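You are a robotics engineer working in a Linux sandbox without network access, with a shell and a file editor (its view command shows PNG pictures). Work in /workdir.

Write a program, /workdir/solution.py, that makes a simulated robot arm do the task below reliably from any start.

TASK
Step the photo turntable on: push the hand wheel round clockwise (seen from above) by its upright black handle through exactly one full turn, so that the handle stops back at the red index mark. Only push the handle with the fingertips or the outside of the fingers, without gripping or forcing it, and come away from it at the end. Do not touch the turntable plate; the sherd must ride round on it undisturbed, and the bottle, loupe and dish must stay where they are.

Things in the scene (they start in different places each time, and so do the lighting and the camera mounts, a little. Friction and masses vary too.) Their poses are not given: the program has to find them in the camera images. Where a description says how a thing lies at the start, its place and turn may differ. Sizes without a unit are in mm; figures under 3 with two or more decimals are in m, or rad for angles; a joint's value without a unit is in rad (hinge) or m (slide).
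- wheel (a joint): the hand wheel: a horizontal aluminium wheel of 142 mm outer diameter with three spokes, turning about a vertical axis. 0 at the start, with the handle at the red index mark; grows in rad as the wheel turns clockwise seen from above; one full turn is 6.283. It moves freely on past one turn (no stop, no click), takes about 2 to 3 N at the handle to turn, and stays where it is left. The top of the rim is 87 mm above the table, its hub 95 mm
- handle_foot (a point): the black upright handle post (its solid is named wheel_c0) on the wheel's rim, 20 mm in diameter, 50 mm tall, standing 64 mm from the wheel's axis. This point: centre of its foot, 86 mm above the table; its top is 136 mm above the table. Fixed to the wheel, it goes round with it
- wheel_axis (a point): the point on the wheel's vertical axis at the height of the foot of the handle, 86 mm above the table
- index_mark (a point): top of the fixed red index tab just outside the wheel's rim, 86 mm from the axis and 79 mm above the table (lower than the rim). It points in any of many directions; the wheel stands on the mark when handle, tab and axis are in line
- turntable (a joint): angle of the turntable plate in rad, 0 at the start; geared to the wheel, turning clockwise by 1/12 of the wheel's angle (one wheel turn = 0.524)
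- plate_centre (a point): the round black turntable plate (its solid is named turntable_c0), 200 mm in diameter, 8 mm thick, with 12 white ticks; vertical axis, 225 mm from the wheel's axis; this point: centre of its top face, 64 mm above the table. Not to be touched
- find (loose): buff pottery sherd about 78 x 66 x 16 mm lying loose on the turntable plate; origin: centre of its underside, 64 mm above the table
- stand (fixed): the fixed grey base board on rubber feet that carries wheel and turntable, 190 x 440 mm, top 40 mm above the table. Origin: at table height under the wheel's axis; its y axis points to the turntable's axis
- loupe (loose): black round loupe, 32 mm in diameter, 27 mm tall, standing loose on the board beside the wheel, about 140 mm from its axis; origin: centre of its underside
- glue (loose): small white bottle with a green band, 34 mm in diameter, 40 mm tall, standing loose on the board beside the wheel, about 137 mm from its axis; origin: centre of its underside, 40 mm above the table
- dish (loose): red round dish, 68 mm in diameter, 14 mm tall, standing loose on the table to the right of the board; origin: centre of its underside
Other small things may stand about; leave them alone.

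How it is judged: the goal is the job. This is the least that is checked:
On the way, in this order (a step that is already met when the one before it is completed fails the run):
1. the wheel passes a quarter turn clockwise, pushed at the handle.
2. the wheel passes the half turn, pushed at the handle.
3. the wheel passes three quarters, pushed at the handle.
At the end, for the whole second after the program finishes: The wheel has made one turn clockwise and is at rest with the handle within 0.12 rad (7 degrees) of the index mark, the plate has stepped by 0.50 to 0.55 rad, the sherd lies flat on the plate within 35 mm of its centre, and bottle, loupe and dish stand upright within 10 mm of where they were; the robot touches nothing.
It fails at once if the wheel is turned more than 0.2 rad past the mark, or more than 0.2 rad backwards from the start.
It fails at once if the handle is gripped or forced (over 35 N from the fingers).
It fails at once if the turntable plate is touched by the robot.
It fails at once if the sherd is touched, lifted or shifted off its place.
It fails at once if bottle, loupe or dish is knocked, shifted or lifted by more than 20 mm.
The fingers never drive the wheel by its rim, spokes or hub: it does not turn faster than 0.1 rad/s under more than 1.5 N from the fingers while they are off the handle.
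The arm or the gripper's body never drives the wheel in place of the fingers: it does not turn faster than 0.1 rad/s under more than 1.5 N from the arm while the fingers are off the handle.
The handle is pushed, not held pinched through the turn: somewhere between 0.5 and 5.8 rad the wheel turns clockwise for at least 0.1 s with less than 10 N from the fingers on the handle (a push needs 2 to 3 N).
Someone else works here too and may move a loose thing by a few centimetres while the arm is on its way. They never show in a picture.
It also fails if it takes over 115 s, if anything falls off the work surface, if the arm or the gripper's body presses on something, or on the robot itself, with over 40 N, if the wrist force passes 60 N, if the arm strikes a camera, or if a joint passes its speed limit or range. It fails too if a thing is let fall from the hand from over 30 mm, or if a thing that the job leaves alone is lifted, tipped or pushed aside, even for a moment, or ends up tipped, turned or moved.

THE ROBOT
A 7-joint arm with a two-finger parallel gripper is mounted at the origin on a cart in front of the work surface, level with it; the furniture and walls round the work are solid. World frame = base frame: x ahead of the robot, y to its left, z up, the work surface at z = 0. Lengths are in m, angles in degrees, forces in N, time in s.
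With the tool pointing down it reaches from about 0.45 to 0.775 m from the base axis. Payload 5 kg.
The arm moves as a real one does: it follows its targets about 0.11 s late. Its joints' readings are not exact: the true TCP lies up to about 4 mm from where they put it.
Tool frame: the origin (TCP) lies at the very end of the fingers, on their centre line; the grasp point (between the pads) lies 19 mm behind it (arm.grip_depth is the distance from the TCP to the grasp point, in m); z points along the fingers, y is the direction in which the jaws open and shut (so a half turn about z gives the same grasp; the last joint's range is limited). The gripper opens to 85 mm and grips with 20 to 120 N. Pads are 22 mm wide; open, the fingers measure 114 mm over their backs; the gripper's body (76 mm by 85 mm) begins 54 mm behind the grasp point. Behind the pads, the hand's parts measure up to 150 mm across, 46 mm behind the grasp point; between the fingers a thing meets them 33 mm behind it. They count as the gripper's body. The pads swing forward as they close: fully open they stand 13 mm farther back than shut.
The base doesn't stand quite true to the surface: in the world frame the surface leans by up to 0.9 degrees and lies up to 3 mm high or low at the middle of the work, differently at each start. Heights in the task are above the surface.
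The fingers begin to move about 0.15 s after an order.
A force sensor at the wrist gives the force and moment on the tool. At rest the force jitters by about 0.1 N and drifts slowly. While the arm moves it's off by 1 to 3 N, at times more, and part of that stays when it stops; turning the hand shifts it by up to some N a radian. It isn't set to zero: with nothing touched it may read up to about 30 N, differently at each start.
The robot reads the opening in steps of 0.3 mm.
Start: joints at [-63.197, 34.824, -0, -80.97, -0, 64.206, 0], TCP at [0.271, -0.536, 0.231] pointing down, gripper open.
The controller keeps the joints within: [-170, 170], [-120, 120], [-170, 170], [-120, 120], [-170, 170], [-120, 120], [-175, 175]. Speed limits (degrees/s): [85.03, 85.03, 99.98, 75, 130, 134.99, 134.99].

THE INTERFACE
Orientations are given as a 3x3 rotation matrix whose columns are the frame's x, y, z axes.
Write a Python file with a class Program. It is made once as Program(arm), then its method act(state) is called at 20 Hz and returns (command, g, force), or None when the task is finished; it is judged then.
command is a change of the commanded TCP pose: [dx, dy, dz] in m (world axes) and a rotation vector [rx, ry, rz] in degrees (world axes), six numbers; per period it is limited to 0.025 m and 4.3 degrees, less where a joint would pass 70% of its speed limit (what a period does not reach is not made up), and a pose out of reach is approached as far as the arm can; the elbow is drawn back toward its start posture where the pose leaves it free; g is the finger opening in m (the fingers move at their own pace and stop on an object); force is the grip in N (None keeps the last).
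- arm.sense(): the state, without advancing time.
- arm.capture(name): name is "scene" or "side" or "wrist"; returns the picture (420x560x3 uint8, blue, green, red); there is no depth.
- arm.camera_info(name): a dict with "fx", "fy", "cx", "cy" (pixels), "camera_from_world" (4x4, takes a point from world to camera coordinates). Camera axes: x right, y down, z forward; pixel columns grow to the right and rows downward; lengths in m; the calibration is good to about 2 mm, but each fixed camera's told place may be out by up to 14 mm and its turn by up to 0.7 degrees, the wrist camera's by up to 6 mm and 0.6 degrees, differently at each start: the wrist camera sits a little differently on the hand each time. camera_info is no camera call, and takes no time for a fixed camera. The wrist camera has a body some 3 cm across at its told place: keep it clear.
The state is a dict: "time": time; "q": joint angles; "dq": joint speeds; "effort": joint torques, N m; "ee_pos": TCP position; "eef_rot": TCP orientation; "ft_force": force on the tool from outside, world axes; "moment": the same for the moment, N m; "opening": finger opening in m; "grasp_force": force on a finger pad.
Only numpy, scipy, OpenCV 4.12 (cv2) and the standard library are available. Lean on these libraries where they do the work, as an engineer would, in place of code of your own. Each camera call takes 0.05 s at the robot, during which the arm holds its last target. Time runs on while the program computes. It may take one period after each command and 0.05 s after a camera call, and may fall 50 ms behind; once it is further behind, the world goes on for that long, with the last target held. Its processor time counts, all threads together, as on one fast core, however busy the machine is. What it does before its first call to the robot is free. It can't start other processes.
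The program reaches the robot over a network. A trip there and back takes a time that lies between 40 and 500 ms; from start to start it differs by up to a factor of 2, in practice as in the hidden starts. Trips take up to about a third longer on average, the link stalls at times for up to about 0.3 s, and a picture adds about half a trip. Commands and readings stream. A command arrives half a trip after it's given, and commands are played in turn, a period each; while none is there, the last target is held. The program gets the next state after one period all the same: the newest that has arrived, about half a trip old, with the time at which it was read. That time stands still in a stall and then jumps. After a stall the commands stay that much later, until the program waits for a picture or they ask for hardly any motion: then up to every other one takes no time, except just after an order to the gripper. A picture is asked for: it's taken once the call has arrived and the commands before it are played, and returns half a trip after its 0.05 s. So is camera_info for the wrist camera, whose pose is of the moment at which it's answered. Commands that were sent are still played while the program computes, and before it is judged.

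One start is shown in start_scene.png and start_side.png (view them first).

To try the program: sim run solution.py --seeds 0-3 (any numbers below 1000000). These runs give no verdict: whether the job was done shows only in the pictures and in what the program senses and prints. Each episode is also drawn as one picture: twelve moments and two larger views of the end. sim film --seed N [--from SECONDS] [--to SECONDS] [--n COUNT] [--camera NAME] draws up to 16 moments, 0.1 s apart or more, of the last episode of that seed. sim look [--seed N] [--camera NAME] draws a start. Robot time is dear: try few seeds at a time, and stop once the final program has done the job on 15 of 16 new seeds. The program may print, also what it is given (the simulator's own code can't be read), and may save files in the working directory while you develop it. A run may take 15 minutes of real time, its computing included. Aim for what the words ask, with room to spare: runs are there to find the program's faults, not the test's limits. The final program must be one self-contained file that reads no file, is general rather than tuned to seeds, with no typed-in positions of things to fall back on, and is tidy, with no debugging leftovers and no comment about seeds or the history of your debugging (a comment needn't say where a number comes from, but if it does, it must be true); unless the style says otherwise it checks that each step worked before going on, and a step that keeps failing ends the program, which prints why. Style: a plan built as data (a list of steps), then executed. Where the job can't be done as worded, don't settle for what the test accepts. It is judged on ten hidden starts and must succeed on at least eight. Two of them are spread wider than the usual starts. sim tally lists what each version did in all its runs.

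```bash
cd /workdir; ls -la; sim --help; nproc
```

View /workdir/start_scene.png

View /workdir/start_side.png

```text
total 780
drwxr-xr-x  3 agent agent   4096 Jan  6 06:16 .
drwxr-xr-x 23 root  root    4096 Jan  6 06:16 ..
drwxr-xr-x  2 agent agent   4096 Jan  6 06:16 pics
-rw-r--r--  1 agent agent 368136 Jan  1  1970 start_scene.png
-rw-r--r--  1 agent agent 416559 Jan  1  1970 start_side.png
usage: sim [-h] {run,look,film,tally} ...

positional arguments:
  {run,look,film,tally}

options:
  -h, --help            show this help message and exit
4
```

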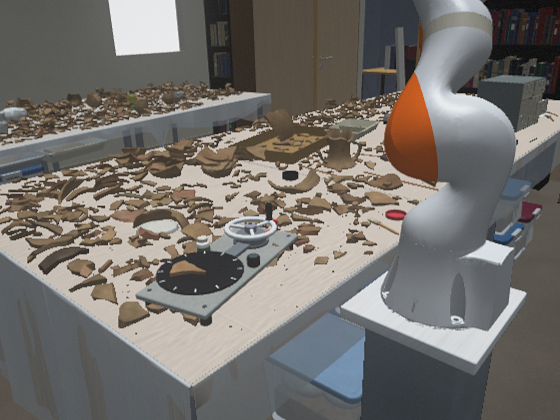

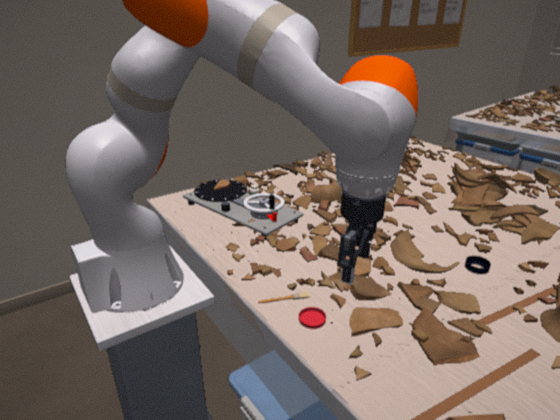

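```bash
cd /workdir; for c in run look film tally; do sim $c --help; done; sim look --seed 1; sim look --seed 2 --camera wrist; ls pics; python3 -c "import cv2,scipy,numpy;print(cv2.__version__,scipy.__version__,numpy.__version__)"
```

```text
usage: sim run [-h] [--seeds SEEDS] [--film] program

positional arguments:
  program

options:
  -h, --help     show this help message and exit
  --seeds SEEDS
  --film
usage: sim look [-h] [--seed SEED] [--camera CAMERA]

options:
  -h, --help       show this help message and exit
  --seed SEED
  --camera CAMERA
usage: sim film [-h] [--seed SEED] [--from START] [--to STOP] [--n N]
                [--camera CAMERA]

options:
  -h, --help       show this help message and exit
  --seed SEED
  --from START
  --to STOP
  --n N
  --camera CAMERA
usage: sim tally [-h] [program]

positional arguments:
  program

options:
  -h, --help  show this help message and exit
picture: /workdir/pics/look_1.png
picture: /workdir/pics/look_2.png
look_1.png
look_2.png
4.12.0 1.16.1 2.3.5
```

View /workdir/pics/look_1.png

View /workdir/pics/look_2.png

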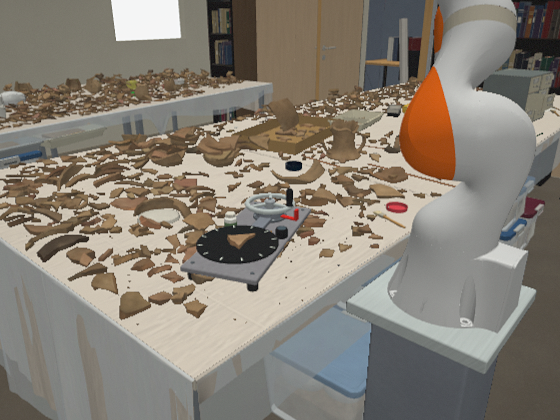

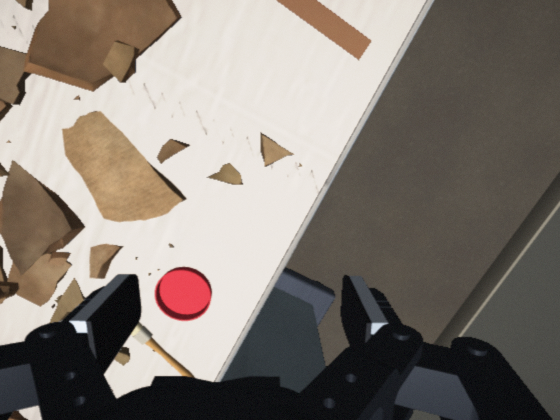

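```bash
cd /workdir; mkdir -p data; cat > probe.py <<'E'
import numpy as np, cv2, pickle, time
np.set_printoptions(precision=4,suppress=True)
class Program:
    def __init__(s,arm):
        s.arm=arm
    def act(s,st):
        a=s.arm
        print(st)
        for n in('scene','side','wrist'):
            ci=a.camera_info(n); print(n,ci); T=np.linalg.inv(np.array(ci['camera_from_world'])); print(T)
        R=np.array(st['eef_rot']);print(R.T@T[:3,:3],R.T@(T[:3,3]-st['ee_pos']))
        print(a.sense()['time'],[x for x in dir(a)])
        return None
E
sim run probe.py --seeds 0
```

```text
seed 0: ran (1.71 s)
  peaks (forces smoothed over 0.04 s; joint_speed as a share of its limit): {'wrist_N': 0.02, 'joint_speed': 0.0}
  printed:
    {'time': 0.0, 'q': array([-63.1975,  34.8243,   0.0004, -80.9703,   0.    ,  64.2051,
             0.0004]), 'dq': array([-0.0554, -0.0378, -0.035 , -0.0135,  0.0159,  0.0905,  0.0175]), 'effort': array([ -0.1937, -57.7708,  -0.5203,  23.9703,  -0.6371,  -0.0085,
             0.0053]), 'ee_pos': array([ 0.2705, -0.5355,  0.2313]), 'eef_rot': array([[ 0.4509, -0.8926,  0.    ],
           [-0.8926, -0.4509, -0.    ],
           [ 0.    , -0.    , -1.    ]]), 'ft_force': array([  3.4714,   6.6946, -11.2149]), 'moment': array([ 0.2038, -0.0116,  0.0549]), 'grasp_force': 0.0, 'opening': 0.08544900000000001}
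    scene {'fx': 472.5453774863117, 'fy': 472.5453774863117, 'cx': 278.6937973796835, 'cy': 210.02199488912382, 'camera_from_world': array([[-0.7746, -0.6317, -0.03  ,  0.3165],
           [-0.2281,  0.3233, -0.9184,  0.1745],
           [ 0.5898, -0.7046, -0.3946,  1.0429],
           [ 0.    ,  0.    ,  0.    ,  1.    ]])}
    [[-0.7746 -0.2281  0.5898 -0.3302]
     [-0.6317  0.3233 -0.7046  0.8783]
     [-0.03   -0.9184 -0.3946  0.5812]
     [ 0.      0.      0.      1.    ]]
    side {'fx': 414.5577030562007, 'fy': 414.5577030562007, 'cx': 276.6408297168286, 'cy': 216.13319464697042, 'camera_from_world': array([[ 0.8022, -0.5962, -0.0327, -0.3682],
           [-0.2992, -0.354 , -0.8861,  0.1955],
           [ 0.5167,  0.7206, -0.4623,  1.1298],
           [ 0.    ,  0.    ,  0.    ,  1.    ]])}
    [[ 0.8022 -0.2992  0.5167 -0.2299]
     [-0.5962 -0.354   0.7206 -0.9644]
     [-0.0327 -0.8861 -0.4623  0.6835]
     [ 0.      0.      0.      1.    ]]
    wrist {'fx': 340.27858201556387, 'fy': 340.27858201556387, 'cx': 271.8602052025144, 'cy': 213.30001534368532, 'camera_from_world': array([[-0.8934, -0.4492,  0.0001, -0.0129],
           [-0.4334,  0.8619,  0.2632,  0.5439],
           [-0.1183,  0.2351, -0.9647,  0.536 ],
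           [ 0.    ,  0.    ,  0.    ,  1.    ]])}
    [[-0.8934 -0.4334 -0.1183  0.2876]
     [-0.4492  0.8619  0.2351 -0.6006]
     [ 0.0001  0.2632 -0.9647  0.3739]
     [ 0.      0.      0.      1.    ]]
    [[-0.0019 -0.9647 -0.2632]
     [ 1.     -0.0019 -0.0004]
     [-0.0001 -0.2632  0.9647]] [ 0.0658  0.0141 -0.1426]
    0.225 ['MotionError', '__class__', '__delattr__', '__dict__', '__dir__', '__doc__', '__eq__', '__format__', '__ge__', '__getattribute__', '__getstate__', '__gt__', '__hash__', '__init__', '__init_subclass__', '__le__', '__lt__', '__module__', '__ne__', '__new__', '__reduce__', '__reduce_ex__', '__repr__', '__setattr__', '__sizeof__', '__str__', '__subclasshook__', '__weakref__', 'camera_info', 'capture', 'grip_depth', 'sense']
1 run
```

```bash
cd /workdir; cat > probe.py <<'E'
import numpy as np, cv2, pickle, time, os
from scipy.spatial.transform import Rotation as Rot
np.set_printoptions(precision=4,suppress=True)
def down(yaw):
    c,s=np.cos(yaw),np.sin(yaw)
    return np.array([[c,s,0],[s,-c,0],[0,0,-1.]])
class Program:
    def __init__(s,arm):
        s.arm=arm; s.g=s.run(); s.out=[]
    def act(s,st):
        s.st=st
        return next(s.g,None)
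    def snap(s,n):
        im=s.arm.capture(n); ci=s.arm.camera_info(n); s.out.append((n,im,ci,s.arm.sense()))
    def go(s,p,yaw):
        p=np.array(p);d=p-s.p;dy=yaw-s.yaw
        n=int(max(np.linalg.norm(d)/.012,abs(dy)/.035,4))
        u=np.diff((1-np.cos(np.linspace(0,np.pi,n+1)))/2)
        for k in u: yield (np.r_[d*k,0,0,np.degrees(dy*k)],.085,None)
        s.p=p;s.yaw=yaw
        for k in range(14): yield (np.zeros(6),.085,None)
        print(s.st['time'],s.st['ee_pos']-p,s.st['q'],s.st['ft_force'])
    def run(s):
        s.p=np.array(s.st['ee_pos']);R=s.st['eef_rot'];s.yaw=np.arctan2(R[1,0],R[0,0])
        s.snap('scene');s.snap('side')
        yield from s.go([.48,-.25,.33],-.5)
        yield from s.go([.55,.1,.33],0)
        s.snap('wrist');s.snap('scene');s.snap('side')
        pickle.dump(s.out,open('data/p%d.pkl'%len(os.listdir('data')),'wb'))
E
sim run probe.py --seeds 0-5; ls data; cat > m.py <<'E'
import pickle,glob,cv2,numpy as np
rows=[]
for f in sorted(glob.glob('data/p*.pkl')):
    d=pickle.load(open(f,'rb')); rows.append(np.hstack([d[i][1] for i in (0,1,2)]))
cv2.imwrite('pics/a.png',np.vstack(rows[:3]));cv2.imwrite('pics/b.png',np.vstack(rows[3:]))
E
python3 m.py
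```

```text
seed 0: ran (9.32 s)
  peaks (forces smoothed over 0.04 s; joint_speed as a share of its limit): {'wrist_N': 1.85, 'joint_speed': 0.4}
  printed:
    3.2333 [-0.0001 -0.0001 -0.    ] [-35.2254  22.5691  10.4895 -85.0423  -4.1942  72.7716   4.3762] [ -0.5014   6.0517 -11.561 ]
    5.4167 [-0.     -0.0001 -0.    ] [ -0.3945  25.2406  15.1885 -81.6802  -6.6733  73.959   15.259 ] [ -3.1833   4.3884 -11.5309]
seed 1: ran (8.51 s)
  peaks (forces smoothed over 0.04 s; joint_speed as a share of its limit): {'wrist_N': 2.09, 'joint_speed': 0.4}
  printed:
    3.0833 [ 0. -0. -0.] [-34.8413  22.5444   9.9759 -85.0357  -3.9876  72.7652   4.2174] [ 2.6285 -4.2426 -2.92  ]
    5.2667 [-0. -0. -0.] [  0.0823  25.1924  14.5157 -81.6709  -6.3742  73.9408  15.0388] [ 2.7372 -1.7145 -2.7749]
seed 2: ran (8.23 s)
  peaks (forces smoothed over 0.04 s; joint_speed as a share of its limit): {'wrist_N': 1.76, 'joint_speed': 0.4}
  printed:
    2.95 [ 0. -0.  0.] [-34.6267  22.5298   9.683  -85.036   -3.8692  72.7596   4.1264] [-0.1432 -1.8777 -9.4281]
    5.1 [-0. -0. -0.] [  0.1212  25.1876  14.4617 -81.6709  -6.3504  73.9392  15.022 ] [-0.2444 -0.938  -9.6763]
seed 3: ran (9.2 s)
  peaks (forces smoothed over 0.04 s; joint_speed as a share of its limit): {'wrist_N': 1.91, 'joint_speed': 0.4}
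  printed:
    3.2417 [-0. -0. -0.] [-35.0128  22.5555  10.2074 -85.0375  -4.0808  72.7694   4.2891] [2.4521 0.0484 0.0175]
    5.4083 [-0. -0. -0.] [ -0.1675  25.2187  14.8724 -81.6742  -6.5328  73.9514  15.1558] [ 1.771   0.23   -0.0544]
seed 4: ran (9.52 s)
  peaks (forces smoothed over 0.04 s; joint_speed as a share of its limit): {'wrist_N': 4.74, 'joint_speed': 0.4}
  printed:
    3.325 [-0. -0. -0.] [-35.0908  22.5603  10.3088 -85.0405  -4.1209  72.7686   4.3208] [-5.9961 -1.9271 -2.2924]
    5.45 [-0.0001 -0.0004 -0.    ] [ -0.7524  25.2566  15.6455 -81.7125  -6.8699  73.9663  15.3987] [-4.7864 -1.6197 -2.805 ]
seed 5: ran (8.72 s)
  peaks (forces smoothed over 0.04 s; joint_speed as a share of its limit): {'wrist_N': 3.81, 'joint_speed': 0.4}
  printed:
    3.15 [-0. -0. -0.] [-34.8865  22.5471  10.0363 -85.0368  -4.0116  72.7662   4.2366] [ 0.2523 -8.8308 -1.6106]
    5.325 [-0. -0. -0.] [ -0.0417  25.2051  14.693  -81.6727  -6.4531  73.9466  15.0979] [ -0.0352 -10.1194  -1.4642]
seed 0 drawn, picture: /workdir/pics/film_7_0.png
seed 1 drawn, picture: /workdir/pics/film_7_1.png
seed 2 drawn, picture: /workdir/pics/film_7_2.png
seed 3 drawn, picture: /workdir/pics/film_7_3.png
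seed 4 drawn, picture: /workdir/pics/film_7_4.png
seed 5 drawn, picture: /workdir/pics/film_7_5.png
6 run
p0.pkl
p1.pkl
p2.pkl
p3.pkl
p4.pkl
p5.pkl
```

View /workdir/pics/a.png

View /workdir/pics/b.png

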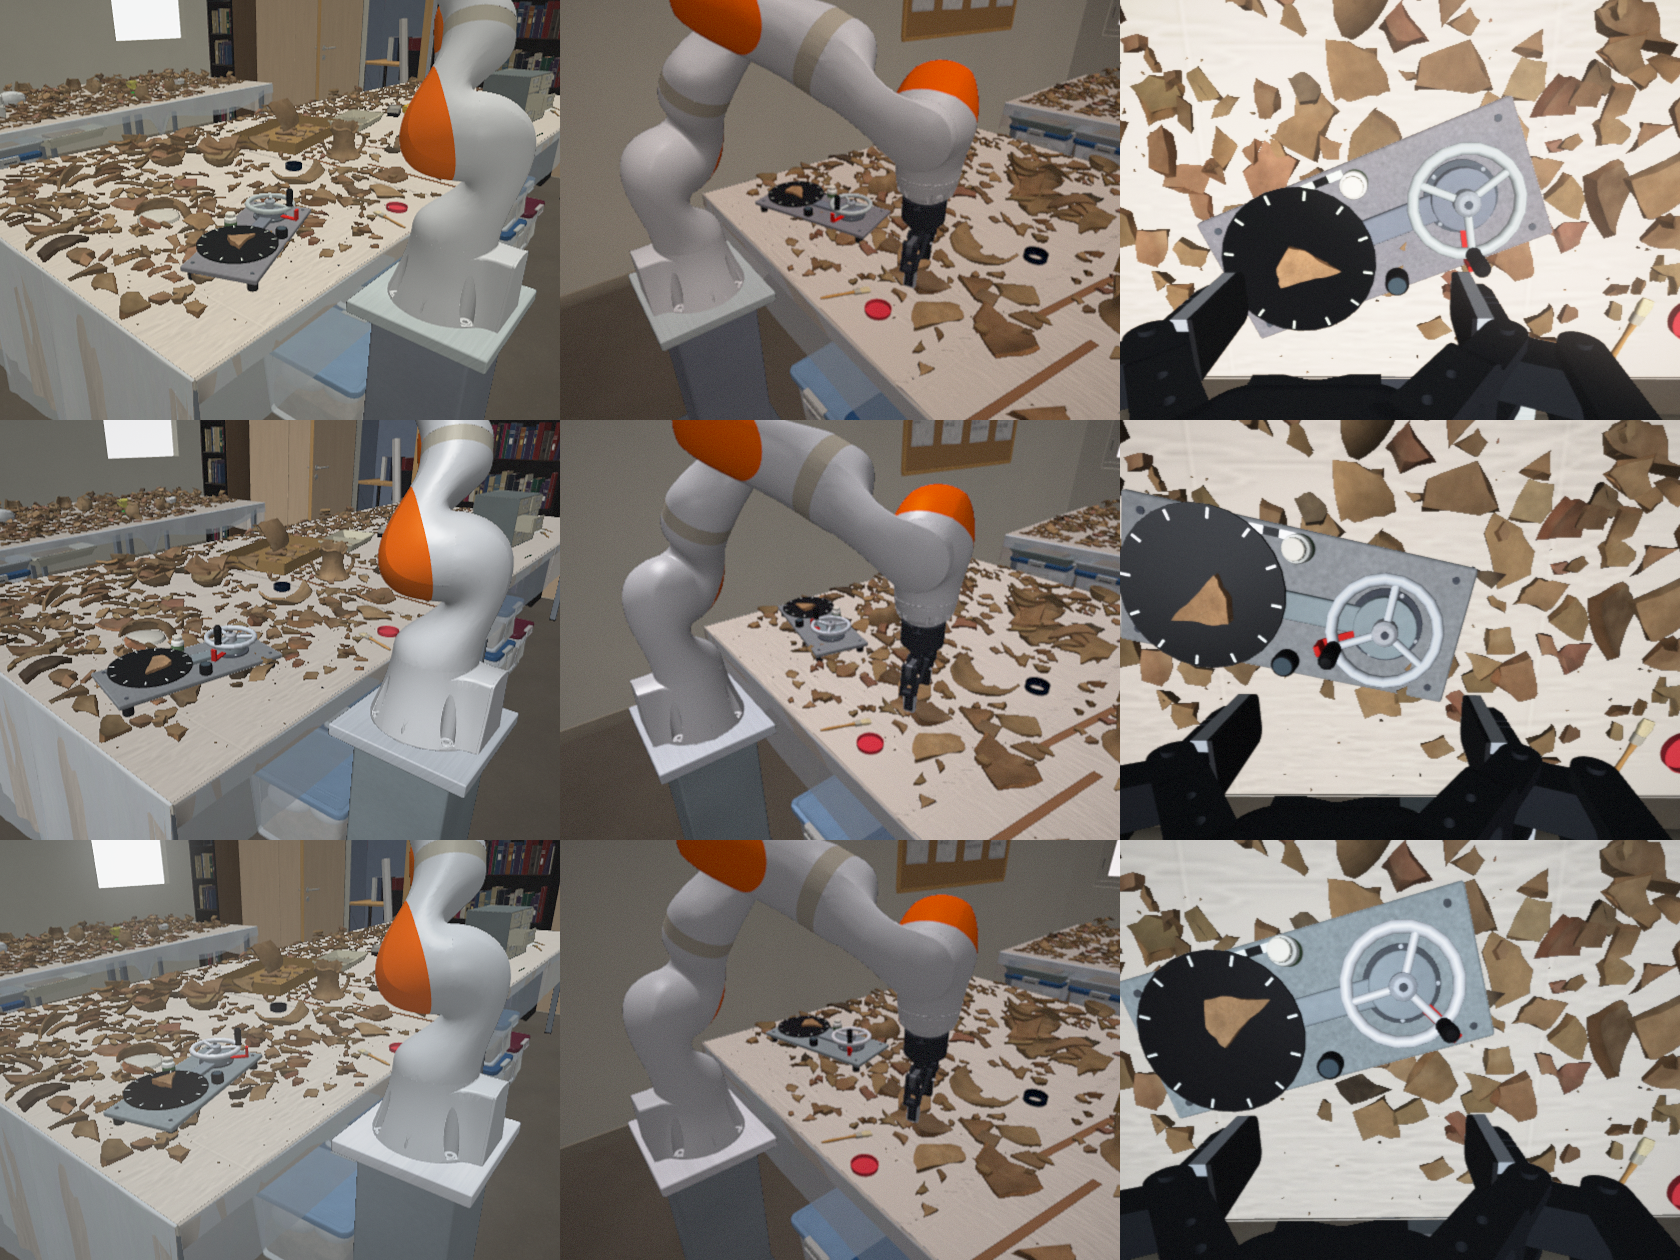

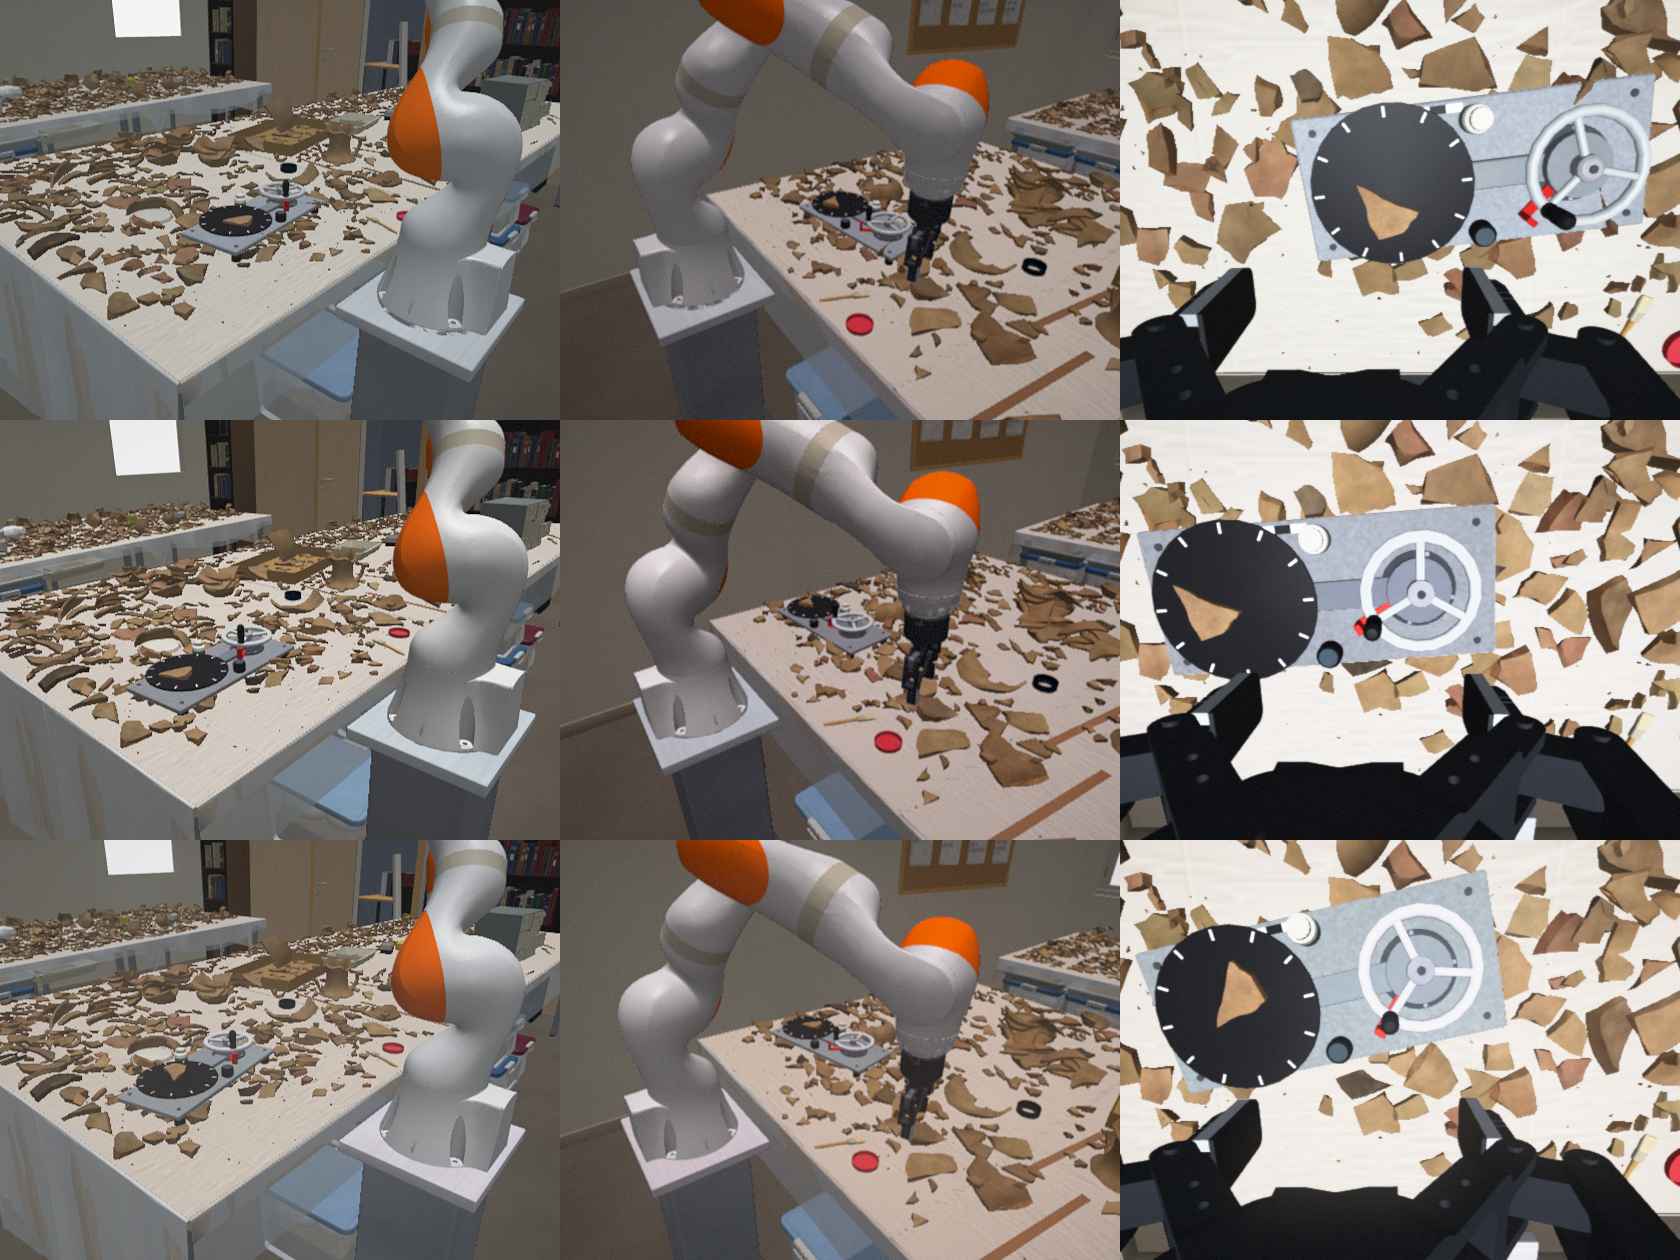

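```bash
cd /workdir; cat > v.py <<'E'
import pickle,glob,cv2,numpy as np,time
def plan_view(im,ci,c,z,half,res):
    K=np.array([[ci['fx'],0,ci['cx']],[0,ci['fy'],ci['cy']],[0,0,1]]);n=int(round(half/res))
    A=np.array([[res,0,c[0]-n*res],[0,res,c[1]-n*res],[0,0,z],[0,0,1]])
    H=K@np.array(ci['camera_from_world'])[:3]@A
    return cv2.warpPerspective(im,H,(2*n+1,2*n+1),flags=cv2.INTER_LINEAR|cv2.WARP_INVERSE_MAP,borderMode=cv2.BORDER_REPLICATE)
def score(g,radii,res):
    g=cv2.GaussianBlur(g.astype(np.float32),(0,0),.8)
    gx=cv2.Sobel(g,cv2.CV_32F,1,0)/8;gy=cv2.Sobel(g,cv2.CV_32F,0,1)/8
    m=gx*gx+gy*gy+9
    n=int(max(radii)/res)+4;y,x=np.mgrid[-n:n+1,-n:n+1];r=np.hypot(x,y);a=np.arctan2(y,x)
    w=sum(np.exp(-.5*(r-R/res)**2) for R in radii);w/=w.sum()
    return cv2.filter2D((gx*gx-gy*gy)/m,-1,w*np.cos(2*a),borderType=0)+cv2.filter2D(2*gx*gy/m,-1,w*np.sin(2*a),borderType=0)
if __name__=='__main__':
  out=[]
  for f in sorted(glob.glob('data/p*.pkl')):
    _,im,ci,st=pickle.load(open(f,'rb'))[2]
    t=time.time()
    c=np.array([.6,.1]);v=plan_view(im,ci,c,.08,.4,.002);g=cv2.cvtColor(v,6)
    s=score(g,(.057,.071),.002);_,mx,_,l=cv2.minMaxLoc(s);p=c+(np.array(l)-200)*.002
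    cv2.circle(s,l,10,0,-1);print(p,mx,s.max(),time.time()-t)
    out.append(plan_view(im,ci,p,.08,.11,.0005))
  cv2.imwrite('pics/a.png',np.vstack([np.hstack(out[:3]),np.hstack(out[3:])]))
E
python3 v.py
```

View /workdir/pics/a.png

```text
[ 0.522 -0.004] 0.7132548093795776 0.30412987 0.0866246223449707
[0.508 0.096] 0.7177313566207886 0.36123216 0.06672286987304688
[0.588 0.074] 0.6985923051834106 0.34115213 0.06578755378723145
[ 0.562 -0.14 ] 0.6415489315986633 0.3440765 0.06524419784545898
[0.556 0.052] 0.7434144020080566 0.32654443 0.0664377212524414
[0.606 0.054] 0.7100069522857666 0.3154641 0.0650181770324707
```

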